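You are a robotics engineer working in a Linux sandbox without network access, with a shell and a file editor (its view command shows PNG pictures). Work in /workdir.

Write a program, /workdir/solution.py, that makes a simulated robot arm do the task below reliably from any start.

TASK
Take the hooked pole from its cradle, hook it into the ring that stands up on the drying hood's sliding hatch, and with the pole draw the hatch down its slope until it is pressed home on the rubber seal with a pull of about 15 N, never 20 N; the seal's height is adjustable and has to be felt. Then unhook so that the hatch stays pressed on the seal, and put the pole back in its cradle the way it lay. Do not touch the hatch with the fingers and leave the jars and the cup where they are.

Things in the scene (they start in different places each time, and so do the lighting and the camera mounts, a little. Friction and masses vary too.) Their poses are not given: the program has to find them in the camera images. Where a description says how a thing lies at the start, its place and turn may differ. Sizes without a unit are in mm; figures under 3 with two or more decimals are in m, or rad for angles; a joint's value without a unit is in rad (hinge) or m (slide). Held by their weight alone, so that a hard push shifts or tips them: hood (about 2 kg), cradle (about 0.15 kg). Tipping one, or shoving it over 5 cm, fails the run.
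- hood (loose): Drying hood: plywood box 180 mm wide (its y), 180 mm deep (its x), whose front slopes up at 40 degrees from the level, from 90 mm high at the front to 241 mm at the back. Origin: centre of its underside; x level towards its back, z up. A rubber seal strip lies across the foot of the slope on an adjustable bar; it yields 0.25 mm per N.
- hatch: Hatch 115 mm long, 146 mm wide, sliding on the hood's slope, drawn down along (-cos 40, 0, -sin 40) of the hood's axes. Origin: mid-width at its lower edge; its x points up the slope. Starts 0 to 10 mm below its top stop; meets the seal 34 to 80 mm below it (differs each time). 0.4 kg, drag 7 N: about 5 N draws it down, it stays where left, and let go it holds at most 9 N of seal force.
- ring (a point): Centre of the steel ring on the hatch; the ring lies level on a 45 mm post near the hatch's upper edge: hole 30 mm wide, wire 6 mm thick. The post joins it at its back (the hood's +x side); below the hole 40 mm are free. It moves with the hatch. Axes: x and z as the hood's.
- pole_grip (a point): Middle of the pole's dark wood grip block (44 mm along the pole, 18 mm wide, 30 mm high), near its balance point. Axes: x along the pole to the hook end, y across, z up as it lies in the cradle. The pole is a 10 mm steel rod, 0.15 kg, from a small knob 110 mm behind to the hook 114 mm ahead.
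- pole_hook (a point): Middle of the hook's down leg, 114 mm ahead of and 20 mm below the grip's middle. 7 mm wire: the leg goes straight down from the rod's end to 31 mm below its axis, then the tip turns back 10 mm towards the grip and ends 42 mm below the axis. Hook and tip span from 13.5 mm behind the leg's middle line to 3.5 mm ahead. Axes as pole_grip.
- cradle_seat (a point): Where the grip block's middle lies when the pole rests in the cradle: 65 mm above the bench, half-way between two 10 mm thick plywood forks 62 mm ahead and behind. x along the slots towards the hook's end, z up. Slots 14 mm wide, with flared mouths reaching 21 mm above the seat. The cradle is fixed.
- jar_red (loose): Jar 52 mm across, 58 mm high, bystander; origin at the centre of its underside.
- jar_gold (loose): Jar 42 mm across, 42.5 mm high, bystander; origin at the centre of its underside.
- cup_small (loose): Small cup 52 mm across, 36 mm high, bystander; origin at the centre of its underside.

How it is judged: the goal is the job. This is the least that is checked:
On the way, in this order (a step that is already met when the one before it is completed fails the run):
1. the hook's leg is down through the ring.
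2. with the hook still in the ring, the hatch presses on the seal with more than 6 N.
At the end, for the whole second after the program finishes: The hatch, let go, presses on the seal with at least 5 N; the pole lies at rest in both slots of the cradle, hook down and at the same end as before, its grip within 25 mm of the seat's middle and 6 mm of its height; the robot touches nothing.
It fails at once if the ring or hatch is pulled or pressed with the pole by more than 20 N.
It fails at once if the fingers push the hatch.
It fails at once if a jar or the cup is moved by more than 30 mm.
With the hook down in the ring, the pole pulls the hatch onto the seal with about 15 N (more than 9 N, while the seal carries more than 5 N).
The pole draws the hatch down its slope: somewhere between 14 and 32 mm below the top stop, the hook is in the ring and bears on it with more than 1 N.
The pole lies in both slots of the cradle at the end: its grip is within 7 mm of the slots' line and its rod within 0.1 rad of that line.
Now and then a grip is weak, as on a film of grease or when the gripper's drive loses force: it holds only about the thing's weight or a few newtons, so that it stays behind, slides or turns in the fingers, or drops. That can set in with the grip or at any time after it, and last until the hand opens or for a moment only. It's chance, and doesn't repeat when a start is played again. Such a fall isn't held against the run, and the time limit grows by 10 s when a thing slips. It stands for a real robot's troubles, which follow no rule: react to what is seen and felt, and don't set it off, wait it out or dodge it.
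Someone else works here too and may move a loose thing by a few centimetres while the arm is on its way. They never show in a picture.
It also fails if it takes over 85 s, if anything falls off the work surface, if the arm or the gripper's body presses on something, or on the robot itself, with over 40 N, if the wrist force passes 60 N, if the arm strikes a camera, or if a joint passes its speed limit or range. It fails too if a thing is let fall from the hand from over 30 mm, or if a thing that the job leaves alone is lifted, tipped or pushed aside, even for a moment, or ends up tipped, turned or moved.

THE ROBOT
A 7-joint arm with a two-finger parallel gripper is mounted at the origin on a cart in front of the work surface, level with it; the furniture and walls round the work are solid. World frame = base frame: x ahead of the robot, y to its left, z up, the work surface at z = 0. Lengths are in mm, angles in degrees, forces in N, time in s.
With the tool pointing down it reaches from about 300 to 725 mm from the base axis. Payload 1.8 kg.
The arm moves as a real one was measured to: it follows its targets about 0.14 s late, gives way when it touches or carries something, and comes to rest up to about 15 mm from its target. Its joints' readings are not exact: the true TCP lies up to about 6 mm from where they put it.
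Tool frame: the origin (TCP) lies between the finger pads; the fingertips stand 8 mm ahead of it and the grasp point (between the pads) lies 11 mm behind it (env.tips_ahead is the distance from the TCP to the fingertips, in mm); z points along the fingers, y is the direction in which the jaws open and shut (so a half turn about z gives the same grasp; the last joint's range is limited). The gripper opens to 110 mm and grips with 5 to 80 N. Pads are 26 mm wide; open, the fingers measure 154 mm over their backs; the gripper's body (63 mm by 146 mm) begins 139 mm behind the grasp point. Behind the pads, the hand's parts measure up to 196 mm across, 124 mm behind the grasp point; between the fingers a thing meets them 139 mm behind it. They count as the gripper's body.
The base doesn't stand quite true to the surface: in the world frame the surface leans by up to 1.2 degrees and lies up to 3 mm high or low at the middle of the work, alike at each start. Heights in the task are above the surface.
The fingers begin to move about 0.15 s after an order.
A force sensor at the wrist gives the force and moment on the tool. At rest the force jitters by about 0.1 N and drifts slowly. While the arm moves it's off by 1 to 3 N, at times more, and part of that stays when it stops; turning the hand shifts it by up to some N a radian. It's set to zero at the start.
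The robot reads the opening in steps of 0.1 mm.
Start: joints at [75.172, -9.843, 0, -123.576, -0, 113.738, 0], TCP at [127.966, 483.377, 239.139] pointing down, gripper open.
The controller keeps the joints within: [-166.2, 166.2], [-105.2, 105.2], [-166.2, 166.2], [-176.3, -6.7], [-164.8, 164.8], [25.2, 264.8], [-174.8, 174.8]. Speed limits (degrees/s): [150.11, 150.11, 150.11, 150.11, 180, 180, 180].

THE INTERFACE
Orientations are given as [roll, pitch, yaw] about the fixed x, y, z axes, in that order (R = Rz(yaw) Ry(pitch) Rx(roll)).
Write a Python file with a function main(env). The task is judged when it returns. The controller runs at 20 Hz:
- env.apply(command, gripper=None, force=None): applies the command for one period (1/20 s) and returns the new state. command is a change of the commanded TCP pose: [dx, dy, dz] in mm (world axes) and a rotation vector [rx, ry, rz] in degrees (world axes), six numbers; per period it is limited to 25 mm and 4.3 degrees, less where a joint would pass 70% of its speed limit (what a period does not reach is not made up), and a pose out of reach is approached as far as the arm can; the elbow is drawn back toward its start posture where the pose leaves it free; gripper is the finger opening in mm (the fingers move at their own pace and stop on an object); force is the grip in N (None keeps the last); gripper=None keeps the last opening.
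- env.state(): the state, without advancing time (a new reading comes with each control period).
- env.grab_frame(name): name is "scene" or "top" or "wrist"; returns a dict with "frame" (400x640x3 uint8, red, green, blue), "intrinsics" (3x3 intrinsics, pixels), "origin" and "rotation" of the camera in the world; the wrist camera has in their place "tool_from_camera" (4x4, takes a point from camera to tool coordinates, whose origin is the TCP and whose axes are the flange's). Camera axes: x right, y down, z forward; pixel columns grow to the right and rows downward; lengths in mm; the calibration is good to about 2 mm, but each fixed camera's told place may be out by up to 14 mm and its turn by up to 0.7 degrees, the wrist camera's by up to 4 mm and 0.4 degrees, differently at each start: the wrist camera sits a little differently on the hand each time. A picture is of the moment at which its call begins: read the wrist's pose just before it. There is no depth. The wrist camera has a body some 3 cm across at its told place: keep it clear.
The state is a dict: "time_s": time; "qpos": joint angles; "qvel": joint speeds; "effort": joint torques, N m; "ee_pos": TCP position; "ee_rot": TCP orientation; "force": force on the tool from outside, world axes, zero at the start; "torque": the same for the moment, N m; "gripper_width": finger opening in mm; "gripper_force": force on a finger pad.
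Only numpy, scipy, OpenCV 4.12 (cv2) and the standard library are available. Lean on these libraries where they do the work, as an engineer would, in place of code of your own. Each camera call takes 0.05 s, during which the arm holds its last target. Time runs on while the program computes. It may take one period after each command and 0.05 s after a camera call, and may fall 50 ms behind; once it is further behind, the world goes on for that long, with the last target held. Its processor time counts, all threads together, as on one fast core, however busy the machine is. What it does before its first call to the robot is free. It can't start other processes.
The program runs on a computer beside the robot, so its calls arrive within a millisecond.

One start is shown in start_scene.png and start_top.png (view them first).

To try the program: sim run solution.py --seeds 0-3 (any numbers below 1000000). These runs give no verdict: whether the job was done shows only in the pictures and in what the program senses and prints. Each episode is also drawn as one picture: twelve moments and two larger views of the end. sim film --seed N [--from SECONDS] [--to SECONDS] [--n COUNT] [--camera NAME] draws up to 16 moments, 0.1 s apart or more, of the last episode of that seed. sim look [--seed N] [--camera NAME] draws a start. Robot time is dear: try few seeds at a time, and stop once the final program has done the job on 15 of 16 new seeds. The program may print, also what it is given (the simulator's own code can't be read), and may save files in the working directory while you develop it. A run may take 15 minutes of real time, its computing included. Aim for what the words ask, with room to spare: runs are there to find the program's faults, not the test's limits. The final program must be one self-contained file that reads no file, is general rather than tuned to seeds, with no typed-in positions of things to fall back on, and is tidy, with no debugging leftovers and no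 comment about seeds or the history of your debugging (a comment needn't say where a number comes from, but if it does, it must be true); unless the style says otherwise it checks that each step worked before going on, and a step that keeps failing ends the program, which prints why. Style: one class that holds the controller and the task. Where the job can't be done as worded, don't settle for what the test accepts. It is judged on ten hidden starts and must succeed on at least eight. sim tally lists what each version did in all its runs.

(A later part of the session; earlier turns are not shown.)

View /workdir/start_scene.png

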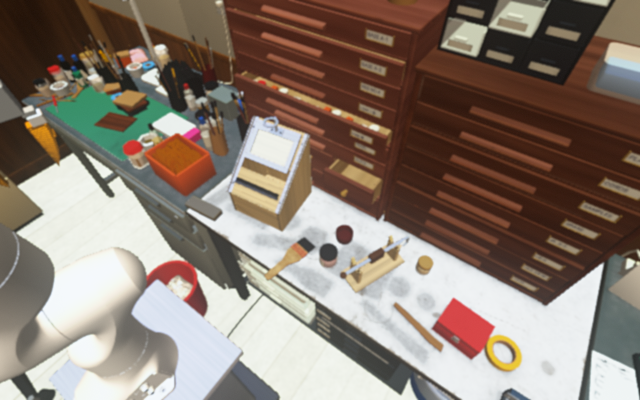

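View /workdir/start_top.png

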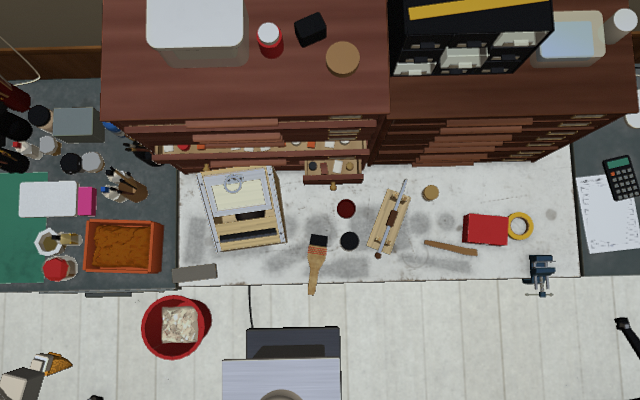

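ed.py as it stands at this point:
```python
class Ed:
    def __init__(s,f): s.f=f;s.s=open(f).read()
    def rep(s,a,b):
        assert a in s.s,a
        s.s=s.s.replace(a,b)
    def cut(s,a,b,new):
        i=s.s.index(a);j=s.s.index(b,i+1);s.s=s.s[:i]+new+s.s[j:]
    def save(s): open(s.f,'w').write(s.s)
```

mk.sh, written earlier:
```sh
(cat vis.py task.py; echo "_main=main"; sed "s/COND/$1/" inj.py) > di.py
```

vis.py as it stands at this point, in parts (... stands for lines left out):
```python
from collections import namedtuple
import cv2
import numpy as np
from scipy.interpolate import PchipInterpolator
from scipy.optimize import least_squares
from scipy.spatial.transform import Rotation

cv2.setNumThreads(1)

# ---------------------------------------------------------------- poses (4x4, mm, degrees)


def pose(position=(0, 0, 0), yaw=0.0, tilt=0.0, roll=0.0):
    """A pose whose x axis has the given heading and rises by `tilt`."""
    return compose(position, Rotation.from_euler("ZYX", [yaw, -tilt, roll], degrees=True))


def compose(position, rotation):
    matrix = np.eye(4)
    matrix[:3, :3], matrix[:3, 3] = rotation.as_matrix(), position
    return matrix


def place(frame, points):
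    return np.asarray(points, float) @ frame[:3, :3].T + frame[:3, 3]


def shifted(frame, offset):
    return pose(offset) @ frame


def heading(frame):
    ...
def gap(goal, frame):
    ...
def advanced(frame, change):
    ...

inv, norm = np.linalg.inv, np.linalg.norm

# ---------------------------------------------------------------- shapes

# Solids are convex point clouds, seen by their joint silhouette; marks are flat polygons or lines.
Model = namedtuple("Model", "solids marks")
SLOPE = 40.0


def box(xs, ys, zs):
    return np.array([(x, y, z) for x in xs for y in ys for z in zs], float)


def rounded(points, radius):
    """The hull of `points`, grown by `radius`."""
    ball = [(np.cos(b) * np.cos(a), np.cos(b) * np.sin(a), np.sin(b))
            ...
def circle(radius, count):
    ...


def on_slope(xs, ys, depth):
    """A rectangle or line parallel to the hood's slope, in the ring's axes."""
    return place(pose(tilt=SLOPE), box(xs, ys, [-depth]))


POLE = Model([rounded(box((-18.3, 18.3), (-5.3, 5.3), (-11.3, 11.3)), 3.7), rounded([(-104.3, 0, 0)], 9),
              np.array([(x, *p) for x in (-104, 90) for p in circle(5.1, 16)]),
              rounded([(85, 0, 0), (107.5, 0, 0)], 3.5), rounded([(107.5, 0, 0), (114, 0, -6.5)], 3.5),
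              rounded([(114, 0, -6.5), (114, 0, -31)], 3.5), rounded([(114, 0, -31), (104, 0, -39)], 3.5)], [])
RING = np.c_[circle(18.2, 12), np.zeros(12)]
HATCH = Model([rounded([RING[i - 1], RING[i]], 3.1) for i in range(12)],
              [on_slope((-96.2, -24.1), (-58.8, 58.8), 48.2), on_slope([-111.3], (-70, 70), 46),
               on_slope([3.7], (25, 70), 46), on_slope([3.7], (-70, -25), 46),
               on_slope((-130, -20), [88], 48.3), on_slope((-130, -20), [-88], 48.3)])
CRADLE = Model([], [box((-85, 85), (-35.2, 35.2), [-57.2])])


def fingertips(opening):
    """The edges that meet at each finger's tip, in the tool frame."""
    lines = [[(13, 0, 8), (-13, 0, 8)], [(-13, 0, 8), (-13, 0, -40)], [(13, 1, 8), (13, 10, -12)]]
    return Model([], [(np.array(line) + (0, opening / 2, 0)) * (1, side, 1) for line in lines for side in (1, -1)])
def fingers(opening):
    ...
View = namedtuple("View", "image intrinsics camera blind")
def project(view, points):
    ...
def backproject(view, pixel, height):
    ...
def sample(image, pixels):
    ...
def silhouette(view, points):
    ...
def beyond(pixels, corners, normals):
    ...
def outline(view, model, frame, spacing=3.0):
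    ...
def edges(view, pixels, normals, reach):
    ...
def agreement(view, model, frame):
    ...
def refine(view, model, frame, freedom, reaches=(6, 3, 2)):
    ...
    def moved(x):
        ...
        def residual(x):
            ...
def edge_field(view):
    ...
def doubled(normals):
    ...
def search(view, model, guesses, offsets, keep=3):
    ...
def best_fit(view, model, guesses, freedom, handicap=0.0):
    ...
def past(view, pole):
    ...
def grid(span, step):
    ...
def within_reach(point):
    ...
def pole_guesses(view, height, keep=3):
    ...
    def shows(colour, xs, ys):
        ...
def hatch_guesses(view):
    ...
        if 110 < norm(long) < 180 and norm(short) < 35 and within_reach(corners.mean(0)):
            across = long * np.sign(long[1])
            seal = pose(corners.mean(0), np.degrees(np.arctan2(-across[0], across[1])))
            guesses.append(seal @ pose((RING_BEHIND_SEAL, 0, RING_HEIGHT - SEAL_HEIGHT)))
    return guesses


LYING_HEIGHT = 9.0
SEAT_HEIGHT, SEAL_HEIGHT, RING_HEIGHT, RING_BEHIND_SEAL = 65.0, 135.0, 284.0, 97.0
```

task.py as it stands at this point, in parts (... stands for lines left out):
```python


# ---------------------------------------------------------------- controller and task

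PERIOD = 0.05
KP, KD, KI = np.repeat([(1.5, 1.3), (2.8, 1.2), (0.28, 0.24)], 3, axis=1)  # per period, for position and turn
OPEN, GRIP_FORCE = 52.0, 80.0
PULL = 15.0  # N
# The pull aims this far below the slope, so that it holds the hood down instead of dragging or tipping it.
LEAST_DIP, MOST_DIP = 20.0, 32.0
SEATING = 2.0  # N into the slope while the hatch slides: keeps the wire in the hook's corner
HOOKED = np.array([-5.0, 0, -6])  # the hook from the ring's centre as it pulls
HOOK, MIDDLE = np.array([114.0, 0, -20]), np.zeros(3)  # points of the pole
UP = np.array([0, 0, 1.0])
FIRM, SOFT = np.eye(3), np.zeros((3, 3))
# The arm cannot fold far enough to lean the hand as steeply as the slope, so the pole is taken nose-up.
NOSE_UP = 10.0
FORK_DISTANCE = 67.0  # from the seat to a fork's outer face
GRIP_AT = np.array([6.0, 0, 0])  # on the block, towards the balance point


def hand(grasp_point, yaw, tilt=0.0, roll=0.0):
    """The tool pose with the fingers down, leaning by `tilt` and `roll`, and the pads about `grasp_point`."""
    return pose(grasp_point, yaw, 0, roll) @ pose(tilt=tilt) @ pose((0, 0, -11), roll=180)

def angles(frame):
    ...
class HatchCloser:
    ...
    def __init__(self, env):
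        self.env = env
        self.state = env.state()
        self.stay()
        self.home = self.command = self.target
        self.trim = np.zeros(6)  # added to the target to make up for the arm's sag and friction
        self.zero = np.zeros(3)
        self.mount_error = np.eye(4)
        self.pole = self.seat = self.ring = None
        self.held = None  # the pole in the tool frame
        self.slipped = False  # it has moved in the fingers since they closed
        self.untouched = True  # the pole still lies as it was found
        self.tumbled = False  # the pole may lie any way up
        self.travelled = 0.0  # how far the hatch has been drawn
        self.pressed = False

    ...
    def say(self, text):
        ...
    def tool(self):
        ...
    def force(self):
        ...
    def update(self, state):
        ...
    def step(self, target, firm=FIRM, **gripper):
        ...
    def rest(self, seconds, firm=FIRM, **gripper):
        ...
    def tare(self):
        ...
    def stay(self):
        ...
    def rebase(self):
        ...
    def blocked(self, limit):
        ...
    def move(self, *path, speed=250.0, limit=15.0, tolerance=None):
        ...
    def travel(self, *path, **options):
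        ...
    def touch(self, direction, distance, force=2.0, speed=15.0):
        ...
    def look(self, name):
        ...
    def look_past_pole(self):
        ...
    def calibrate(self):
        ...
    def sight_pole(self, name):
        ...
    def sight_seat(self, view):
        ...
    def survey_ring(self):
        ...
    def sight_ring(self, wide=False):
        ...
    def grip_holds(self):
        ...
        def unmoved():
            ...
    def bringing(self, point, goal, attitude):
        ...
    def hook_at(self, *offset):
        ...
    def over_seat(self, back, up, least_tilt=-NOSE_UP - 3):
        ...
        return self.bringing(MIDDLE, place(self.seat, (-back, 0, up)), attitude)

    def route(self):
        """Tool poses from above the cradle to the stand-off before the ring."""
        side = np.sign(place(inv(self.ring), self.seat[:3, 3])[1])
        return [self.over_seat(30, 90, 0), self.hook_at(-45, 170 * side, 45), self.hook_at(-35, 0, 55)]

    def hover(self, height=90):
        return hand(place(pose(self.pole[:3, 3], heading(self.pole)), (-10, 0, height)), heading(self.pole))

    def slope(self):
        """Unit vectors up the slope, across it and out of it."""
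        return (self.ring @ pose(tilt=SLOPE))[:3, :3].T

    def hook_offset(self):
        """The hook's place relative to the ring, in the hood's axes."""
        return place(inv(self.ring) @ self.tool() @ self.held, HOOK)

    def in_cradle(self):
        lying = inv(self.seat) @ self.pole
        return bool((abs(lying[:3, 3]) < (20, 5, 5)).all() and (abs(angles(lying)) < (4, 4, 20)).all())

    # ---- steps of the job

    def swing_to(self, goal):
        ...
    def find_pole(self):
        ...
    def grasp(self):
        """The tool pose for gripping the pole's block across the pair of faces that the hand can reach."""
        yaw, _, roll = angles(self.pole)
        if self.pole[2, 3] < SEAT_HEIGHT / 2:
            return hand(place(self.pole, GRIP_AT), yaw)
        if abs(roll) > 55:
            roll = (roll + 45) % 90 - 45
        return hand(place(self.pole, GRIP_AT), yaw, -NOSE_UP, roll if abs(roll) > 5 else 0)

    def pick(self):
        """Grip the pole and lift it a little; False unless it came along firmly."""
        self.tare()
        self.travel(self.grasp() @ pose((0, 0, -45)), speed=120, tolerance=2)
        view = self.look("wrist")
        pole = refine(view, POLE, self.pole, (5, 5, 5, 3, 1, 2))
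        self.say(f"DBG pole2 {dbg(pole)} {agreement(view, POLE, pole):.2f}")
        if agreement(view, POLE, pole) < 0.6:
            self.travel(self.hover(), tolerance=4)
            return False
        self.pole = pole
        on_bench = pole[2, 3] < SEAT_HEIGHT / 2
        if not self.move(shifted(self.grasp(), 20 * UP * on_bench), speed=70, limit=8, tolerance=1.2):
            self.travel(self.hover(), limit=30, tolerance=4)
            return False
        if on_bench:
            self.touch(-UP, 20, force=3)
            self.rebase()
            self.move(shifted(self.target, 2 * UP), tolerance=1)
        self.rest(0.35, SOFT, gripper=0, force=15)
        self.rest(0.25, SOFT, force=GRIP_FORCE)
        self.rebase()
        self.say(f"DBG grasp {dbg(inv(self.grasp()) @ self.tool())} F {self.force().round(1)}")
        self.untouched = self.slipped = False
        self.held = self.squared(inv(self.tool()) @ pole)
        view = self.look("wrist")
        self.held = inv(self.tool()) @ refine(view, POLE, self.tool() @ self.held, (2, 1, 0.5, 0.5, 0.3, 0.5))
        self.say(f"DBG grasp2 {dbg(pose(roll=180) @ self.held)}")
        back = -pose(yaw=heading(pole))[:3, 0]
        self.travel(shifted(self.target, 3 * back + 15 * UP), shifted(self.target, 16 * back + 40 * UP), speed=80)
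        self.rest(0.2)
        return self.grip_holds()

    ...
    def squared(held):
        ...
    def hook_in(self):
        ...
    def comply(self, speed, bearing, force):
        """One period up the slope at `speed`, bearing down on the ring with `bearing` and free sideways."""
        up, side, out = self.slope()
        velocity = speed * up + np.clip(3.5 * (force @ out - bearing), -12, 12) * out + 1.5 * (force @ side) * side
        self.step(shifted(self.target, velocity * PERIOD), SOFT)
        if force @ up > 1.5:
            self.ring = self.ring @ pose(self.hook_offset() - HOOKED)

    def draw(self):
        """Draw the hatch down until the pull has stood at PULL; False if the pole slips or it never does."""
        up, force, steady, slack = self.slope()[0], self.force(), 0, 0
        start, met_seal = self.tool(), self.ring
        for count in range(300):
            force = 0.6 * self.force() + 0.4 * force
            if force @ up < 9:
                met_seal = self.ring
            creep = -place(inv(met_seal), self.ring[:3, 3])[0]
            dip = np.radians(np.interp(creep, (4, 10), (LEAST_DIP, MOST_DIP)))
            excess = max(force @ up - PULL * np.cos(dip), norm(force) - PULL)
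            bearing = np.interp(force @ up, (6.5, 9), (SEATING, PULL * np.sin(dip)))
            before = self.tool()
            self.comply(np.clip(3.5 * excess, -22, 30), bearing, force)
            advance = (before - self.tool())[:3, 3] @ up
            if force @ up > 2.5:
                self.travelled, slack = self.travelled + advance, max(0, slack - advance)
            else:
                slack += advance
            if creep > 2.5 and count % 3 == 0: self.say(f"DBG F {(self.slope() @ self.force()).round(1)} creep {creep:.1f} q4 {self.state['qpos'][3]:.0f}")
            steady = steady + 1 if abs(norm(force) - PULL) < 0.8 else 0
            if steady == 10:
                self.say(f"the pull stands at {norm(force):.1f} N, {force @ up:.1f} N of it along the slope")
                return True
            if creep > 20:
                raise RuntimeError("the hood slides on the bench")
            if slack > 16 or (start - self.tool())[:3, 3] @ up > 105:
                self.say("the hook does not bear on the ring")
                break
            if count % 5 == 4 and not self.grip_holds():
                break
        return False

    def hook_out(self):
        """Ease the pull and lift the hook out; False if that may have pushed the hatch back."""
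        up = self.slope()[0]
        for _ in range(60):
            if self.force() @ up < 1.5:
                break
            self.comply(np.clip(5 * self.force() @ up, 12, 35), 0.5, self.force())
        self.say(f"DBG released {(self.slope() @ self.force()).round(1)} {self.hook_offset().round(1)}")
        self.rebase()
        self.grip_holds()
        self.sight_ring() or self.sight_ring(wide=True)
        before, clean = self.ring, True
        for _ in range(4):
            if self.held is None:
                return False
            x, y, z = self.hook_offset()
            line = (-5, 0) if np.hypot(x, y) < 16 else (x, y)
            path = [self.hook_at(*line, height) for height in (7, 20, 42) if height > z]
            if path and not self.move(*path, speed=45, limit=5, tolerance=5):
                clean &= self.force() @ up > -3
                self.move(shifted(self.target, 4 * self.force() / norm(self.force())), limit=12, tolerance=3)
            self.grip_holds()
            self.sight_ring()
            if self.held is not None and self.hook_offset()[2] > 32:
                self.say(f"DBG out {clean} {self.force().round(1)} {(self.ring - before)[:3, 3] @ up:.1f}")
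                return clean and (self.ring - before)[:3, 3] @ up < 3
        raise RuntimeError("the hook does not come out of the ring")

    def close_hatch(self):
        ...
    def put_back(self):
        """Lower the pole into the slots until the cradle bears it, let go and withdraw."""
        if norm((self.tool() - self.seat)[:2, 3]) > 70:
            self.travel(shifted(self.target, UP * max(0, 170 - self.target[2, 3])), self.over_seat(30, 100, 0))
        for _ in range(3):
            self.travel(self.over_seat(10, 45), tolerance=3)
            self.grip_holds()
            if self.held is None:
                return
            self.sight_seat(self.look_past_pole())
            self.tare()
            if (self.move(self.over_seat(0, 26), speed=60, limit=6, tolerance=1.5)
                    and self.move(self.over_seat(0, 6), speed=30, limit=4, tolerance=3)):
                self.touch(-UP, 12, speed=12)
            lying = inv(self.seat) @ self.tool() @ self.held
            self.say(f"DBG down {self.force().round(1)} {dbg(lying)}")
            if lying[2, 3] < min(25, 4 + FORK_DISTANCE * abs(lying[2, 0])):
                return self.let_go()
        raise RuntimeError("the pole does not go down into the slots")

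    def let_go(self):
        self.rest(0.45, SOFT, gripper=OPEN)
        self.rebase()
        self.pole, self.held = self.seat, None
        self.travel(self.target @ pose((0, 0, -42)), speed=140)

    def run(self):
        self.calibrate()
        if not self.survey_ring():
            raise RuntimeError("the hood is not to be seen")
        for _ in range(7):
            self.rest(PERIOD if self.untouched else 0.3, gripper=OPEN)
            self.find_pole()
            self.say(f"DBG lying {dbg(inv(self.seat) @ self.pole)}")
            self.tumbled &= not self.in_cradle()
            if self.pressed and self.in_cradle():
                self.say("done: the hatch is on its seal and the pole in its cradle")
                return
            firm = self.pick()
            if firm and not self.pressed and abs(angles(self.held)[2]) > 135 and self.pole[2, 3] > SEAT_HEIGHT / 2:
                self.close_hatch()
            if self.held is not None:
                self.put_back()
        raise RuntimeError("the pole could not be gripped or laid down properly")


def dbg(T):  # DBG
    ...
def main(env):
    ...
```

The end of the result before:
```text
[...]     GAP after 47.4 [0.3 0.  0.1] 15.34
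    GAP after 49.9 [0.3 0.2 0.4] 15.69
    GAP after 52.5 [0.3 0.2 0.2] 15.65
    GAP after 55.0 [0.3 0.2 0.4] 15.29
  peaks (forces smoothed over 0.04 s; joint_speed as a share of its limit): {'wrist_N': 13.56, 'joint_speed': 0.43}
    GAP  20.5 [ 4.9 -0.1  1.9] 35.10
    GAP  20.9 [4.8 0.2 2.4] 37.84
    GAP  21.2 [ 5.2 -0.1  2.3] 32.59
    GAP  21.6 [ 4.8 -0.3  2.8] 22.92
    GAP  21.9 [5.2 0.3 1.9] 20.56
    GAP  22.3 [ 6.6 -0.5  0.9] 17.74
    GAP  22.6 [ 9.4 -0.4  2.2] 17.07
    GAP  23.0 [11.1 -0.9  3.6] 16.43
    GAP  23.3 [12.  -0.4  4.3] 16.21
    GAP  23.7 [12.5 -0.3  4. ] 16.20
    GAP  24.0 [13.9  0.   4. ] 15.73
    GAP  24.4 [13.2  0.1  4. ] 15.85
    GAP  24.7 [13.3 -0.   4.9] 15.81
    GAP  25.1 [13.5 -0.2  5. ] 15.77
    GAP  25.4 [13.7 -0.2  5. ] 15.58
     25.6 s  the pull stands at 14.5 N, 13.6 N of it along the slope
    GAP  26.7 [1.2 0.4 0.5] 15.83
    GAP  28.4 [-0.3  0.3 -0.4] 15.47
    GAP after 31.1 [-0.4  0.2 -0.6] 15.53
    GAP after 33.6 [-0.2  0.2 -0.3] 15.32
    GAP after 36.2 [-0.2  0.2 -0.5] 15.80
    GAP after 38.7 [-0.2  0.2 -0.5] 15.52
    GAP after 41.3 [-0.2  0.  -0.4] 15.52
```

```bash
cd /workdir; cat > build.py <<'E'
head='''"""Close the drying hood's hatch with the hooked pole, and put the pole back in its cradle.

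The top camera finds the pole and the hood roughly; the wrist camera measures them, and the pole's
seat in the fingers, by fitting outlines to edges. The ring's wire, the seal and the cradle's slots
are felt with the wrist sensor. A pole that slips is laid back in the cradle and gripped afresh.

Lengths are in mm, angles in degrees, forces in N. Poses are 4x4 matrices.
"""
'''
import re
t=''.join(l for l in (open('vis.py').read()+open('task.py').read()).splitlines(True) if 'DBG' not in l)
open('solution.py','w').write(head+re.sub(r'\n{4,}','\n\n\n',t))
E
python3 - <<'E'
from ed import *
e=Ed('vis.py')
i=e.s.index("LYING_HEIGHT = 9.0");e.s=e.s[:i].rstrip()+"\n"
e.rep("SLOPE = 40.0\n",'''SLOPE = 40.0
SEAT_HEIGHT, LYING_HEIGHT = 65.0, 9.0  # the pole's axis in the cradle, and fallen on the bench
SEAL_HEIGHT, RING_HEIGHT, RING_BEHIND_SEAL = 135.0, 284.0, 97.0  # mid-range values, to start the search from
''')
e.rep("poses (4x4, mm, degrees)","poses")
e.rep("POLE = Model(","# The pole about its grip: block, knob, rod and the four stretches of the hook's wire.\nPOLE = Model(")
e.rep("RING = np.c_","# The hatch about its ring: the ring, the window, the lower and upper edges, and the two rails.\nRING = np.c_")
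e.rep("CRADLE = Model(","# The cradle about its seat: the top of the base plate.\nCRADLE = Model(")
e.rep("def place(frame, points):\n",'def place(frame, points):\n    """`points`, given in `frame`, in that frame\'s parent."""\n')
e.save()
e=Ed('task.py')
e.rep('''KP, KD, KI = np.repeat([(1.5, 1.3), (2.8, 1.2), (0.28, 0.24)], 3, axis=1)  # per period, for position and turn''','''# Gains per period, for position and for turn.
KP, KD, KI = np.repeat([(1.5, 1.3), (2.8, 1.2), (0.28, 0.24)], 3, axis=1)''')
e.rep('''            if firm and not self.pressed and abs(angles(self.held)[2]) > 135 and self.pole[2, 3] > SEAT_HEIGHT / 2:
''','''            if firm and not self.pressed and not self.on_bench() and abs(angles(self.pole)[2]) <= MOST_ROLL:
''')
e.rep("        if self.pole[2, 3] < SEAT_HEIGHT / 2:\n","        if self.on_bench():\n")
e.rep("        if abs(roll) > 55:","        if abs(roll) > MOST_ROLL:")
e.rep("        on_bench = pole[2, 3] < SEAT_HEIGHT / 2\n","")
e.rep("20 * UP * on_bench)","20 * UP * self.on_bench())");e.rep("        if on_bench:","        if self.on_bench():")
e.rep("    def in_cradle(self):","    def on_bench(self):\n        return self.pole[2, 3] < SEAT_HEIGHT / 2\n\n    def in_cradle(self):")
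e.rep("NOSE_UP = 10.0\n","NOSE_UP = 10.0\nMOST_ROLL = 55.0  # a pole rolled further in the cradle is turned hook down in more than one grip\n")
e.rep('''    def draw(self):
        """Draw the hatch down until the pull has stood at PULL; False if the pole slips or it never does."""''','''    def draw(self):
        """Draw the hatch down until the pull has stood at PULL; False if the pole slips or loses the ring."""''')
e.rep("            creep = -place(inv(met_seal), self.ring[:3, 3])[0]\n","            creep = -place(inv(met_seal), self.ring[:3, 3])[0]  # of the whole hood, once the hatch is on the seal\n")
e.rep("        self.travelled = 0.0","        self.travelled = 0.0")
e.rep('''    def let_go(self):
''','''    def let_go(self):
        """Open the fingers and draw them off the block."""
''')
e.rep('''    def run(self):
''','''    def run(self):
        """Each round takes the pole up, works the hatch if that is still to do, and lays the pole down."""
''')
e.rep("    def hover(self, height=90):\n","    def hover(self):\n        \"\"\"The tool pose from which the wrist camera sees the whole pole.\"\"\"\n");e.rep("(-10, 0, height)","(-10, 0, 90)")
e.rep('''                return self.let_go()
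''','''                self.let_go()
                return
''')
e.rep('''        self.sight_ring() or self.sight_ring(wide=True)
''','''        if not self.sight_ring():
            self.sight_ring(wide=True)
''')
e.save()
E
python3 build.py; awk 'length>120{print FILENAME": "FNR}' solution.py; wc -l solution.py; sed -n '/controller and task/,$p' solution.py
```

```text
857 solution.py
# ---------------------------------------------------------------- controller and task

PERIOD = 0.05
# Gains per period, for position and for turn.
KP, KD, KI = np.repeat([(1.5, 1.3), (2.8, 1.2), (0.28, 0.24)], 3, axis=1)
OPEN, GRIP_FORCE = 52.0, 80.0
PULL = 15.0  # N
# The pull aims this far below the slope, so that it holds the hood down instead of dragging or tipping it.
LEAST_DIP, MOST_DIP = 20.0, 32.0
SEATING = 2.0  # N into the slope while the hatch slides: keeps the wire in the hook's corner
HOOKED = np.array([-5.0, 0, -6])  # the hook from the ring's centre as it pulls
HOOK, MIDDLE = np.array([114.0, 0, -20]), np.zeros(3)  # points of the pole
UP = np.array([0, 0, 1.0])
FIRM, SOFT = np.eye(3), np.zeros((3, 3))
# The arm cannot fold far enough to lean the hand as steeply as the slope, so the pole is taken nose-up.
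NOSE_UP = 10.0
MOST_ROLL = 55.0  # a pole rolled further in the cradle is turned hook down in more than one grip
FORK_DISTANCE = 67.0  # from the seat to a fork's outer face
GRIP_AT = np.array([6.0, 0, 0])  # on the block, towards the balance point


def hand(grasp_point, yaw, tilt=0.0, roll=0.0):
    """The tool pose with the fingers down, leaning by `tilt` and `roll`, and the pads about `grasp_point`."""
    return pose(grasp_point, yaw, 0, roll) @ pose(tilt=tilt) @ pose((0, 0, -11), roll=180)


def angles(frame):
    """Yaw, tilt and roll, as pose() takes them."""
    return Rotation.from_matrix(frame[:3, :3]).as_euler("ZYX", degrees=True) * (1, -1, 1)


class HatchCloser:
    """Moves the arm, watches the pole in the hand, and does the job step by step."""

    def __init__(self, env):
        self.env = env
        self.state = env.state()
        self.stay()
        self.home = self.command = self.target
        self.trim = np.zeros(6)  # added to the target to make up for the arm's sag and friction
        self.zero = np.zeros(3)
        self.mount_error = np.eye(4)
        self.pole = self.seat = self.ring = None
        self.held = None  # the pole in the tool frame
        self.slipped = False  # it has moved in the fingers since they closed
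        self.untouched = True  # the pole still lies as it was found
        self.tumbled = False  # the pole may lie any way up
        self.travelled = 0.0  # how far the hatch has been drawn
        self.pressed = False

    # ---- arm

    def say(self, text):
        print(f"{self.state['time_s']:5.1f} s  {text}")

    def tool(self):
        return compose(self.state["ee_pos"], Rotation.from_euler("xyz", self.state["ee_rot"], degrees=True))

    def force(self):
        return self.state["force"] - self.zero

    def update(self, state):
        """Take a new reading, and let the pose expected of the lagging arm close on the target."""
        for _ in range(round((state["time_s"] - self.state["time_s"]) / PERIOD)):
            self.leading = advanced(self.leading, 0.4 * gap(self.target, self.leading))
            self.expected = advanced(self.expected, 0.5 * gap(self.leading, self.expected))
            self.last_error = self.error
        self.state = state
        self.error = gap(self.expected, self.tool())

    def step(self, target, firm=FIRM, **gripper):
        """One period towards `target`; `firm` projects on the directions in which the arm must not give way."""
        self.update(self.env.state())
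        lag = gap(self.target, self.expected)
        learning = KI / (1 + (norm(lag[:3]) / 15) ** 2 + (norm(lag[3:]) / 3) ** 2)
        most = np.repeat((25.0, 8.0), 3)
        self.trim = np.clip(self.trim + learning * np.r_[firm @ self.error[:3], self.error[3:]], -most, most)
        feedback = np.clip(KP * self.error + KD * (self.error - self.last_error), -most, most)
        change = gap(advanced(target, self.trim + feedback), self.command)
        change /= max(1.0, norm(change[:3]) / 24, norm(change[3:]) / 4)
        self.command, self.target = advanced(self.command, change), target
        self.update(self.env.apply(change, **gripper))

    def rest(self, seconds, firm=FIRM, **gripper):
        """Hold the target; returns the mean force of the last readings."""
        readings = []
        for _ in range(round(seconds / PERIOD)):
            self.step(self.target, firm, **gripper)
            readings.append(self.force())
        return np.mean(readings[-5:], axis=0)

    def tare(self):
        self.zero = self.zero + self.rest(0.35)

    def stay(self):
        """Take the present pose for the target."""
        self.target = self.leading = self.expected = self.tool()
        self.error = self.last_error = np.zeros(6)

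    def rebase(self):
        """Stay, with the command left as it is."""
        self.stay()
        self.trim = gap(self.command, self.target)

    def blocked(self, limit):
        """Whether the force is over `limit`; if so, what is left of the motion is dropped."""
        if norm(self.force()) <= limit:
            return False
        self.stay()
        self.step(self.target)
        return True

    def move(self, *path, speed=250.0, limit=15.0, tolerance=None):
        """Pass smoothly through the tool poses of `path`; False if the force passes `limit` on the way."""
        start = self.target
        knots = np.array([np.zeros(6)] + [gap(frame, start) for frame in path])
        legs = np.diff(knots, axis=0)
        times = np.cumsum(np.maximum(norm(legs[:, :3], axis=1) / speed, norm(legs[:, 3:], axis=1) / 50) + 1e-3)
        curve = PchipInterpolator(np.r_[0, times] / times[-1], knots)
        count = int((times[-1] + min(0.5, 0.2 + times[-1] / 2)) / PERIOD)
        pace = np.minimum(10, np.minimum(np.arange(1, count + 1), np.arange(count, 0, -1)))
        for share in np.cumsum(pace) / pace.sum():
            self.step(advanced(start, curve(share)))
            if self.blocked(limit):
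                return False
        arrived = 0
        for _ in range(30 if tolerance else 0):
            self.step(self.target)
            if self.blocked(limit):
                return False
            error = gap(self.target, self.tool())
            arrived = arrived + 1 if norm(error[:3]) < tolerance and norm(error[3:]) < tolerance / 2.5 else 0
            if arrived == 3:
                break
        return True

    def travel(self, *path, **options):
        """A move through what should be free space."""
        if not self.move(*path, **options):
            raise RuntimeError("the arm met something on its way")

    def touch(self, direction, distance, force=2.0, speed=15.0):
        """Creep along `direction` until it is resisted with `force`; False if it is not within `distance`."""
        start, across = self.tool()[:3, 3], np.eye(3) - np.outer(direction, direction)
        resistance = [0.0]
        for _ in range(int((distance + 15) / speed / PERIOD)):
            self.step(shifted(self.target, direction * speed * PERIOD), across)
            resistance.append(-self.force() @ direction)
            if min(resistance[-2:]) > force or norm(self.force()) > 3 * force:
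                return True
            if (self.tool()[:3, 3] - start) @ direction > distance:
                break
        return False

    # ---- looking

    def look(self, name):
        self.update(self.env.state())
        shot = self.env.grab_frame(name)
        image = cv2.GaussianBlur(shot["frame"].astype(np.float32), (0, 0), 0.6)
        if name != "wrist":
            camera = compose(shot["origin"], Rotation.from_euler("xyz", shot["rotation"], degrees=True))
            return View(image, shot["intrinsics"], camera, [])
        blind = [place(self.tool(), solid) for solid in fingers(self.state["gripper_width"])]
        return View(image, shot["intrinsics"], self.tool() @ inv(self.mount_error) @ shot["tool_from_camera"], blind)

    def look_past_pole(self):
        view = self.look("wrist")
        return view if self.held is None else past(view, self.tool() @ self.held)

    def calibrate(self):
        """Correct the wrist camera's told place by where it sees the fingertips."""
        view = self.look("wrist")._replace(blind=[])
        tips = fingertips(self.state["gripper_width"])
        seen = refine(view, tips, self.tool(), (4, 4, 4, 0.01, 0.01, 0.01), (10, 5, 2))
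        if agreement(view, tips, seen) > 0.7:
            self.mount_error = inv(self.tool()) @ seen

    def sight_pole(self, name):
        """Update the pose of the pole, lying free; False if the camera does not show it."""
        view = self.look(name)
        near = name == "wrist"
        freedom = (10, 10, 10, 5, 2, 4) if near else (10, 10, 1, 1, 0.3, 4)
        heights = (SEAT_HEIGHT, LYING_HEIGHT) if self.tumbled else (SEAT_HEIGHT,)
        fits = [best_fit(view, POLE, pole_guesses(view, height), freedom, 0.08) for height in heights]
        if near:
            guesses = search(view, POLE, [self.pole @ pose(yaw=yaw) for yaw in range(-4, 5)], grid(30, 1.5), 1)
            fits.append(best_fit(view, POLE, guesses, freedom))
        pole, quality = max(fits, key=lambda fit: fit[1])
        if near and self.tumbled and pole is not None:
            guesses = [pose(pole[:3, 3], heading(pole), roll=roll) for roll in range(-135, 181, 45)]
            pole, quality = best_fit(view, POLE, guesses, (5, 5, 10, 20, 3, 2))
        if quality < 0.58:
            return False
        self.pole = pole
        if near and self.untouched:
            self.seat = pose(pole[:3, 3], heading(pole))
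        if near and norm((pole - self.seat)[:3, 3]) < 50:
            self.sight_seat(past(view, pole))
        return True

    def sight_seat(self, view):
        """Put the seat on the slots' line, as the cradle's base plate shows it, if that is in view."""
        freedom = (6, 4, 1, 0.5, 0.5, 2)
        plate, quality = best_fit(view, CRADLE, [self.seat @ pose((x, 0, 0)) for x in (-8, 0, 8)], freedom)
        along = place(inv(plate), self.seat[:3, 3])[0]
        if quality < 0.6:
            guesses = search(view, CRADLE, [self.seat @ pose(yaw=yaw) for yaw in range(-15, 16, 3)], grid(45, 2.5))
            (plate, quality), along = best_fit(view, CRADLE, guesses, freedom), 0
        if quality >= 0.6:
            self.seat = pose([*place(plate, (along, 0, 0))[:2], self.seat[2, 3]], heading(plate))

    def survey_ring(self):
        """Find the ring in the top camera; False if it is not seen."""
        view = self.look("top")
        guesses = search(view, HATCH, hatch_guesses(view), grid(36, 3))
        ring, quality = best_fit(view, HATCH, guesses, (10, 10, 3, 0.5, 0.5, 4))
        if quality > 0.55:
            self.ring = pose(ring[:3, 3], heading(ring))
        return quality > 0.55

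    def sight_ring(self, wide=False):
        """Update the ring's pose from the wrist camera; False if it is not seen."""
        view = self.look_past_pole()
        guesses = [self.ring]
        if wide:
            guesses = search(view, HATCH, [self.ring @ pose(yaw=yaw) for yaw in range(-15, 16, 3)], grid(66, 3), 1)
        guesses = [shifted(guess, (guess - view.camera)[:3, 3] * share)
                   for guess in guesses for share in (-0.025, 0, 0.025)]
        ring, quality = best_fit(view, HATCH, guesses, (10, 10, 10, 0.5, 0.5, 4))
        if quality > 0.6:
            self.ring = pose(ring[:3, 3], heading(ring))
        return quality > 0.6

    def grip_holds(self):
        """Whether the pole still sits as it did. If not, `held` becomes its new pose, or None if it is gone."""
        view, tool = self.look("wrist"), self.tool()
        if self.state["gripper_width"] < 4:
            self.say("the pole is out of the fingers")
            self.held, self.tumbled = None, True
            return False
        model = Model([place(self.held, solid) for solid in POLE.solids], [])
        freedom = (6, 0.3, 3, 0.2, 3, 0.2)
        seen = refine(view, model, tool, freedom, (6, 2))
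        quality = agreement(view, model, seen)

        def unmoved():
            change = inv(tool @ self.held) @ seen @ self.held
            give = 0.6 * abs(self.force() @ tool[:3, 2])  # the pads twist elastically under load
            return abs(change[0, 3]) < 3 and norm(change[:3, 3]) < 5 and norm(angles(change)) < 4 + give

        if quality > 0.7 and unmoved():
            return True
        offsets = box(np.arange(-45, 46, 2.5), [0], np.arange(-10, 21, 5)) @ tool[:3, :3].T
        turned = [tool @ pose((0, 0, -11), tilt=tilt) @ pose((0, 0, 11)) for tilt in range(-60, 61, 4)]
        seen, quality = best_fit(view, model, [seen] + search(view, model, turned, offsets), freedom)
        if quality > 0.55 and unmoved():
            return True
        self.say("the pole has slipped in the fingers")
        self.slipped = True
        if quality > 0.55:
            self.held = inv(tool) @ seen @ self.held
        return False

    # ---- where the hand must be

    def bringing(self, point, goal, attitude):
        """The tool pose, turned as `attitude`, that brings `point` of the held pole to `goal`."""
        return shifted(attitude, goal - place(attitude @ self.held, point))

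    def hook_at(self, *offset):
        """The tool pose with the hook `offset` from the ring, the hand leaning as far as the arm can fold."""
        reach = norm(self.ring[:2, 3]) + self.travelled * np.cos(np.radians(SLOPE))
        lean = np.interp(reach, (540, 590), (18, 26))
        return self.bringing(HOOK, place(self.ring, offset), hand(MIDDLE, heading(self.ring), lean))

    def over_seat(self, back, up, least_tilt=-NOSE_UP - 3):
        """The tool pose with the pole over the seat, as nearly level and hook down as the hand can hold it."""
        roll, tilt, _ = Rotation.from_matrix((pose(roll=180) @ self.held)[:3, :3].T).as_euler("XYZ", degrees=True)
        attitude = hand(MIDDLE, heading(self.seat), np.clip(-tilt, least_tilt, 25), np.clip(roll, -45, 45))
        return self.bringing(MIDDLE, place(self.seat, (-back, 0, up)), attitude)

    def route(self):
        """Tool poses from above the cradle to the stand-off before the ring."""
        side = np.sign(place(inv(self.ring), self.seat[:3, 3])[1])
        return [self.over_seat(30, 90, 0), self.hook_at(-45, 170 * side, 45), self.hook_at(-35, 0, 55)]

    def hover(self):
        """The tool pose from which the wrist camera sees the whole pole."""
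        return hand(place(pose(self.pole[:3, 3], heading(self.pole)), (-10, 0, 90)), heading(self.pole))

    def slope(self):
        """Unit vectors up the slope, across it and out of it."""
        return (self.ring @ pose(tilt=SLOPE))[:3, :3].T

    def hook_offset(self):
        """The hook's place relative to the ring, in the hood's axes."""
        return place(inv(self.ring) @ self.tool() @ self.held, HOOK)

    def on_bench(self):
        return self.pole[2, 3] < SEAT_HEIGHT / 2

    def in_cradle(self):
        lying = inv(self.seat) @ self.pole
        return bool((abs(lying[:3, 3]) < (20, 5, 5)).all() and (abs(angles(lying)) < (4, 4, 20)).all())

    # ---- steps of the job

    def swing_to(self, goal):
        """Carry the empty hand round the base, above everything on the bench, and down to `goal`."""
        start = self.target
        bearings = np.linspace(*(np.arctan2(frame[1, 3], frame[0, 3]) for frame in (start, goal)), 6)
        yaws = np.linspace(heading(start), heading(goal), 6)
        arc = [hand((420 * np.cos(b), 420 * np.sin(b), 310), yaw) for b, yaw in zip(bearings, yaws)]
        self.travel(*arc[1:-1], goal, speed=380, tolerance=4)

    def find_pole(self):
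        """Hover over the pole, wherever it lies, and measure it."""
        if self.pole is not None:
            if norm((self.tool() - self.hover())[:3, 3]) < 90:
                self.travel(self.hover(), speed=140, tolerance=4)
                if self.sight_pole("wrist"):
                    return
            self.travel(shifted(self.target, (-40, 0, 60)), hand((340, self.target[1, 3], 380), 0), tolerance=10)
        for _ in range(3):
            if self.sight_pole("top"):
                self.swing_to(self.hover())
                if self.sight_pole("wrist"):
                    return
            self.travel(shifted(self.target, (0, 0, 310 - self.target[2, 3])))
            self.swing_to(self.home)
        raise RuntimeError("the pole is nowhere to be seen")

    def grasp(self):
        """The tool pose for gripping the pole's block across the pair of faces that the hand can reach."""
        yaw, _, roll = angles(self.pole)
        if self.on_bench():
            return hand(place(self.pole, GRIP_AT), yaw)
        if abs(roll) > MOST_ROLL:
            roll = (roll + 45) % 90 - 45
        return hand(place(self.pole, GRIP_AT), yaw, -NOSE_UP, roll if abs(roll) > 5 else 0)

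    def pick(self):
        """Grip the pole and lift it a little; False unless it came along firmly."""
        self.tare()
        self.travel(self.grasp() @ pose((0, 0, -45)), speed=120, tolerance=2)
        view = self.look("wrist")
        pole = refine(view, POLE, self.pole, (5, 5, 5, 3, 1, 2))
        if agreement(view, POLE, pole) < 0.6:
            self.travel(self.hover(), tolerance=4)
            return False
        self.pole = pole
        if not self.move(shifted(self.grasp(), 20 * UP * self.on_bench()), speed=70, limit=8, tolerance=1.2):
            self.travel(self.hover(), limit=30, tolerance=4)
            return False
        if self.on_bench():
            self.touch(-UP, 20, force=3)
            self.rebase()
            self.move(shifted(self.target, 2 * UP), tolerance=1)
        self.rest(0.35, SOFT, gripper=0, force=15)
        self.rest(0.25, SOFT, force=GRIP_FORCE)
        self.rebase()
        self.untouched = self.slipped = False
        self.held = self.squared(inv(self.tool()) @ pole)
        view = self.look("wrist")
        self.held = inv(self.tool()) @ refine(view, POLE, self.tool() @ self.held, (2, 1, 0.5, 0.5, 0.3, 0.5))
        back = -pose(yaw=heading(pole))[:3, 0]
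        self.travel(shifted(self.target, 3 * back + 15 * UP), shifted(self.target, 16 * back + 40 * UP), speed=80)
        self.rest(0.2)
        return self.grip_holds()

    @staticmethod
    def squared(held):
        """The pole's pose in the tool frame once the pads have centred and squared its block."""
        _, tilt, roll = angles(held)
        return pose(held[:3, 3] * (1, 0, 1), 0, tilt, 90 * round(roll / 90))

    def hook_in(self):
        """From the stand-off, lower the hook through the ring until the rod lies on the wire."""
        if not self.sight_ring(wide=True):
            return False
        self.travel(self.hook_at(-5, 0, 38), speed=100, tolerance=2)
        if not self.sight_ring() or norm(self.hook_offset()[:2] - (-5, 0)) > 10:
            return False
        self.tare()
        if not self.move(self.hook_at(-5, 0, 22), self.hook_at(-7, 0, 8), speed=35, limit=5, tolerance=2):
            return False
        seated = self.touch(-(self.tool() @ self.held)[:3, 2], 25)
        return seated and norm(self.hook_offset()[:2]) < 13 and self.hook_offset()[2] < 7

    def comply(self, speed, bearing, force):
        """One period up the slope at `speed`, bearing down on the ring with `bearing` and free sideways."""
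        up, side, out = self.slope()
        velocity = speed * up + np.clip(3.5 * (force @ out - bearing), -12, 12) * out + 1.5 * (force @ side) * side
        self.step(shifted(self.target, velocity * PERIOD), SOFT)
        if force @ up > 1.5:
            self.ring = self.ring @ pose(self.hook_offset() - HOOKED)

    def draw(self):
        """Draw the hatch down until the pull has stood at PULL; False if the pole slips or loses the ring."""
        up, force, steady, slack = self.slope()[0], self.force(), 0, 0
        start, met_seal = self.tool(), self.ring
        for count in range(300):
            force = 0.6 * self.force() + 0.4 * force
            if force @ up < 9:
                met_seal = self.ring
            creep = -place(inv(met_seal), self.ring[:3, 3])[0]  # of the whole hood, once the hatch is on the seal
            dip = np.radians(np.interp(creep, (4, 10), (LEAST_DIP, MOST_DIP)))
            excess = max(force @ up - PULL * np.cos(dip), norm(force) - PULL)
            bearing = np.interp(force @ up, (6.5, 9), (SEATING, PULL * np.sin(dip)))
            before = self.tool()
            self.comply(np.clip(3.5 * excess, -22, 30), bearing, force)
            advance = (before - self.tool())[:3, 3] @ up
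            if force @ up > 2.5:
                self.travelled, slack = self.travelled + advance, max(0, slack - advance)
            else:
                slack += advance
            steady = steady + 1 if abs(norm(force) - PULL) < 0.8 else 0
            if steady == 10:
                self.say(f"the pull stands at {norm(force):.1f} N, {force @ up:.1f} N of it along the slope")
                return True
            if creep > 20:
                raise RuntimeError("the hood slides on the bench")
            if slack > 16 or (start - self.tool())[:3, 3] @ up > 105:
                self.say("the hook does not bear on the ring")
                break
            if count % 5 == 4 and not self.grip_holds():
                break
        return False

    def hook_out(self):
        """Ease the pull and lift the hook out; False if that may have pushed the hatch back."""
        up = self.slope()[0]
        for _ in range(60):
            if self.force() @ up < 1.5:
                break
            self.comply(np.clip(5 * self.force() @ up, 12, 35), 0.5, self.force())
        self.rebase()
        self.grip_holds()
        if not self.sight_ring():
            self.sight_ring(wide=True)
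        before, clean = self.ring, True
        for _ in range(4):
            if self.held is None:
                return False
            x, y, z = self.hook_offset()
            line = (-5, 0) if np.hypot(x, y) < 16 else (x, y)
            path = [self.hook_at(*line, height) for height in (7, 20, 42) if height > z]
            if path and not self.move(*path, speed=45, limit=5, tolerance=5):
                clean &= self.force() @ up > -3
                self.move(shifted(self.target, 4 * self.force() / norm(self.force())), limit=12, tolerance=3)
            self.grip_holds()
            self.sight_ring()
            if self.held is not None and self.hook_offset()[2] > 32:
                return clean and (self.ring - before)[:3, 3] @ up < 3
        raise RuntimeError("the hook does not come out of the ring")

    def close_hatch(self):
        """With the pole in hand, go to the hood, press the hatch home, and come back over the cradle."""
        self.travel(*self.route(), tolerance=4)
        for _ in range(3):
            if not self.grip_holds():
                break
            drawn = self.hook_in() and self.draw()
            if self.held is None:
                return
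            clean = self.hook_offset()[2] > 32 or self.hook_out()
            self.pressed = drawn and clean and self.travelled > 15
            self.say(f"the hatch is {'home' if self.pressed else 'not home yet'}, drawn {self.travelled:.0f} mm")
            if self.pressed or self.slipped:
                break
            self.travel(self.hook_at(-35, 0, 55), tolerance=4)
        else:
            raise RuntimeError("the hatch could not be hooked and pressed home in three tries")
        if self.held is not None:
            self.travel(*self.route()[::-1])

    def put_back(self):
        """Lower the pole into the slots until the cradle bears it, let go and withdraw."""
        if norm((self.tool() - self.seat)[:2, 3]) > 70:
            self.travel(shifted(self.target, UP * max(0, 170 - self.target[2, 3])), self.over_seat(30, 100, 0))
        for _ in range(3):
            self.travel(self.over_seat(10, 45), tolerance=3)
            self.grip_holds()
            if self.held is None:
                return
            self.sight_seat(self.look_past_pole())
            self.tare()
            if (self.move(self.over_seat(0, 26), speed=60, limit=6, tolerance=1.5)
                    and self.move(self.over_seat(0, 6), speed=30, limit=4, tolerance=3)):
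                self.touch(-UP, 12, speed=12)
            lying = inv(self.seat) @ self.tool() @ self.held
            if lying[2, 3] < min(25, 4 + FORK_DISTANCE * abs(lying[2, 0])):
                self.let_go()
                return
        raise RuntimeError("the pole does not go down into the slots")

    def let_go(self):
        """Open the fingers and draw them off the block."""
        self.rest(0.45, SOFT, gripper=OPEN)
        self.rebase()
        self.pole, self.held = self.seat, None
        self.travel(self.target @ pose((0, 0, -42)), speed=140)

    def run(self):
        """Each round takes the pole up, works the hatch if that is still to do, and lays the pole down."""
        self.calibrate()
        if not self.survey_ring():
            raise RuntimeError("the hood is not to be seen")
        for _ in range(7):
            self.rest(PERIOD if self.untouched else 0.3, gripper=OPEN)
            self.find_pole()
            self.tumbled &= not self.in_cradle()
            if self.pressed and self.in_cradle():
                self.say("done: the hatch is on its seal and the pole in its cradle")
                return
            firm = self.pick()
            if firm and not self.pressed and not self.on_bench() and abs(angles(self.pole)[2]) <= MOST_ROLL:
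                self.close_hatch()
            if self.held is not None:
                self.put_back()
        raise RuntimeError("the pole could not be gripped or laid down properly")


def main(env):
    try:
        HatchCloser(env).run()
    except RuntimeError as reason:
        print("Stopped:", reason)
```

```bash
cd /workdir; python3 - <<'E'
from ed import *
e=Ed('task.py')
e.rep("< (4, 4, 20))","< (4, 4, 10))")
e.rep('''        for _ in range(3):
            if not self.grip_holds():''','''        for _ in range(4):
            if not self.grip_holds():''');e.rep("in three tries","in four tries")
e.rep("PULL = 15.0  # N","PULL = 15.0")
e.save()
E
python3 build.py; cat vis.py task.py rec.py > dev.py; sim run dev.py --seeds 18 > o.txt; sh mk.sh "st['ee_pos'][2]>56"; sim run di.py --seeds 12 >> o.txt;  sh mk.sh "st['time_s']>26 and st['ee_pos'][1]<-130"; sim run di.py --seeds 25 >> o.txt;  grep -vE "DBG (mount|top|pole2|grasp|lying|seat )" o.txt | cut -c1-170
```

```text
seed 18: ran (45.83 s, 2.33 s of it while the program computed)
  peaks (forces smoothed over 0.04 s; joint_speed as a share of its limit): {'wrist_N': 13.29, 'joint_speed': 0.42}; upsets: ['hood was moved 35 mm at 19.6 s']
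  printed:
      0.1 s  DBG pole top 457.8 -258.5 65.0 3.6 0.0 0.0 0.97
      3.6 s  DBG pole wrist 454.7 -267.9 63.3 3.7 0.2 0.4 0.94
     12.8 s  DBG ring 573.5 127.7 282.5 1.7 0.7 -0.1 0.86
     14.1 s  DBG ring 573.8 128.1 282.6 1.8 0.6 -0.0 0.93
     16.3 s  DBG in [ 0.4  2.2 -1.5] [-7.4  2.1  8. ]
     17.5 s  DBG seated True [-2.3  1.1  0.9] [ 1.5  0.7 -2.7]
     20.1 s  the hook does not bear on the ring
     20.1 s  DBG released [-1.8  0.9 -1.3] [-11.3  -0.2 -16.2]
     20.2 s  DBG ring 553.5 131.9 257.9 1.7 -0.2 -0.1 0.34
     20.2 s  DBG ring 569.4 161.9 266.9 1.9 0.0 0.4 0.85
     22.9 s  DBG ring 566.4 161.3 269.5 2.4 0.5 1.2 0.87
     22.9 s  DBG out True [ 0.2  1.4 -0.6] -0.7
     22.9 s  the hatch is not home yet, drawn 28 mm
     23.6 s  DBG ring 569.2 161.1 265.2 1.8 0.1 0.5 0.88
     25.1 s  DBG ring 566.4 161.4 269.5 1.6 0.6 0.0 0.88
     26.9 s  DBG in [ 0.2 -0.1  0.4] [-6.7 -0.4  8.5]
     28.1 s  DBG seated True [-2.4 -0.5  2.4] [ 0.9  1.2 -3.4]
     32.1 s  the pull stands at 14.6 N, 13.7 N of it along the slope
     33.0 s  DBG released [1.4 0.1 0.8] [-5. -0. -6.]
     33.1 s  DBG ring 556.9 161.1 261.2 1.7 0.5 0.0 0.83
     34.8 s  DBG ring 556.9 161.1 261.8 1.6 0.6 0.0 0.89
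     34.8 s  DBG out True [ 0.  -1.  -0.3] 0.4
     34.8 s  the hatch is home, drawn 45 mm
     41.9 s  DBG down [0.7 0.3 3.5] -0.0 -0.4 1.1 -0.1 0.0 -0.0
     44.2 s  DBG pole wrist 454.9 -269.1 63.1 3.4 0.1 -0.0 0.95
     44.2 s  done: the hatch is on its seal and the pole in its cradle
    DBG saved d/r_91014.pkl
seed 18 drawn, picture: /workdir/pics/film_51_18.png
1 run
seed 12: ran (46.45 s, 1.9 s of it while the program computed)
  peaks (forces smoothed over 0.04 s; joint_speed as a share of its limit): {'wrist_N': 13.21, 'joint_speed': 0.46}
  printed:
      0.1 s  DBG pole top 459.1 -304.9 65.0 -18.6 -0.0 0.1 0.95
      4.0 s  DBG pole wrist 462.2 -313.7 63.1 -17.4 0.1 0.7 0.92
    INJECT 8.5417 [ 464.70785237 -315.07575837   57.60269669]
      9.3 s  DBG held 0.8 0.1 -0.5 0.1 -0.0 -0.1 0.18 w 19.0 g 0
      9.3 s  DBG refound 15.4 0.1 -27.7 -0.2 -4.5 0.0 0.80
      9.3 s  the pole has slipped in the fingers
     10.4 s  the pole is out of the fingers
     11.4 s  DBG pole wrist 459.6 -313.6 63.2 -17.4 0.0 1.2 0.95
     19.9 s  DBG ring 577.2 157.7 287.9 4.8 0.6 1.4 0.87
     22.5 s  DBG ring 577.5 157.8 287.5 4.1 0.5 -0.0 0.92
     24.4 s  DBG in [ 0.1 -1.3  0.6] [-7.  -1.6  7.9]
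     25.5 s  DBG seated True [-3.1 -2.   3.2] [ 0.6 -0.9 -2.9]
     32.3 s  the pull stands at 14.7 N, 13.8 N of it along the slope
     33.3 s  DBG released [1.3 0.1 0.8] [-5. -0. -6.]
     33.4 s  DBG ring 525.3 154.2 242.2 4.3 0.4 0.1 0.83
     35.1 s  DBG ring 524.9 154.5 243.3 4.8 0.7 1.4 0.94
     35.1 s  DBG out True [ 0.1 -0.6  0.4] 0.3
     35.1 s  the hatch is home, drawn 75 mm
     42.5 s  DBG down [-0.2 -0.3  3.9] 0.3 -0.3 1.4 -0.0 0.0 -0.0
     44.8 s  DBG pole wrist 462.6 -313.1 63.1 -17.3 0.1 -0.8 0.90
     44.8 s  done: the hatch is on its seal and the pole in its cradle
    DBG saved d/i_94966.pkl
seed 12 drawn, picture: /workdir/pics/film_52_12.png
1 run
seed 25: ran (50.05 s, 1.85 s of it while the program computed)
  peaks (forces smoothed over 0.04 s; joint_speed as a share of its limit): {'wrist_N': 13.16, 'joint_speed': 0.69}
  printed:
      0.1 s  DBG pole top 432.1 -367.3 65.0 13.7 0.0 0.0 0.90
      4.0 s  DBG pole wrist 445.4 -361.6 62.7 13.7 0.6 0.5 0.88
     12.2 s  DBG ring 571.3 47.0 290.4 8.9 0.9 0.5 0.86
     13.8 s  DBG ring 574.0 47.0 286.2 8.7 0.9 0.1 0.83
     15.8 s  DBG in [0.2 0.2 0.4] [-6.8  0.8  8.5]
     17.0 s  DBG seated True [-1.2 -1.3  2.1] [ 1.8 -1.3 -3.3]
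     22.5 s  the pull stands at 14.5 N, 13.5 N of it along the slope
     23.6 s  DBG released [ 0.9 -0.3  0.3] [-5.  0. -6.]
     23.7 s  DBG ring 542.3 42.7 257.2 8.7 0.6 0.0 0.82
     25.4 s  DBG ring 542.2 42.7 258.3 8.8 0.9 -0.0 0.83
     25.4 s  DBG out True [ 0.5 -0.4  0.4] 0.6
     25.4 s  the hatch is home, drawn 48 mm
    INJECT 26.6417 [ 428.25521731 -138.95703462  251.3063904 ]
     29.2 s  the pole is out of the fingers
     30.4 s  DBG pole wrist 387.2 -250.1 9.4 -15.6 0.3 102.1 0.82
     45.1 s  DBG down [0.2 0.1 2.5] 0.6 -0.9 -0.2 0.0 0.1 44.8
     48.2 s  DBG pole wrist 444.9 -359.4 62.5 13.6 0.7 2.5 0.89
     48.2 s  done: the hatch is on its seal and the pole in its cradle
    DBG saved d/i_92354.pkl
seed 25 drawn, picture: /workdir/pics/film_53_25.png
1 run
```

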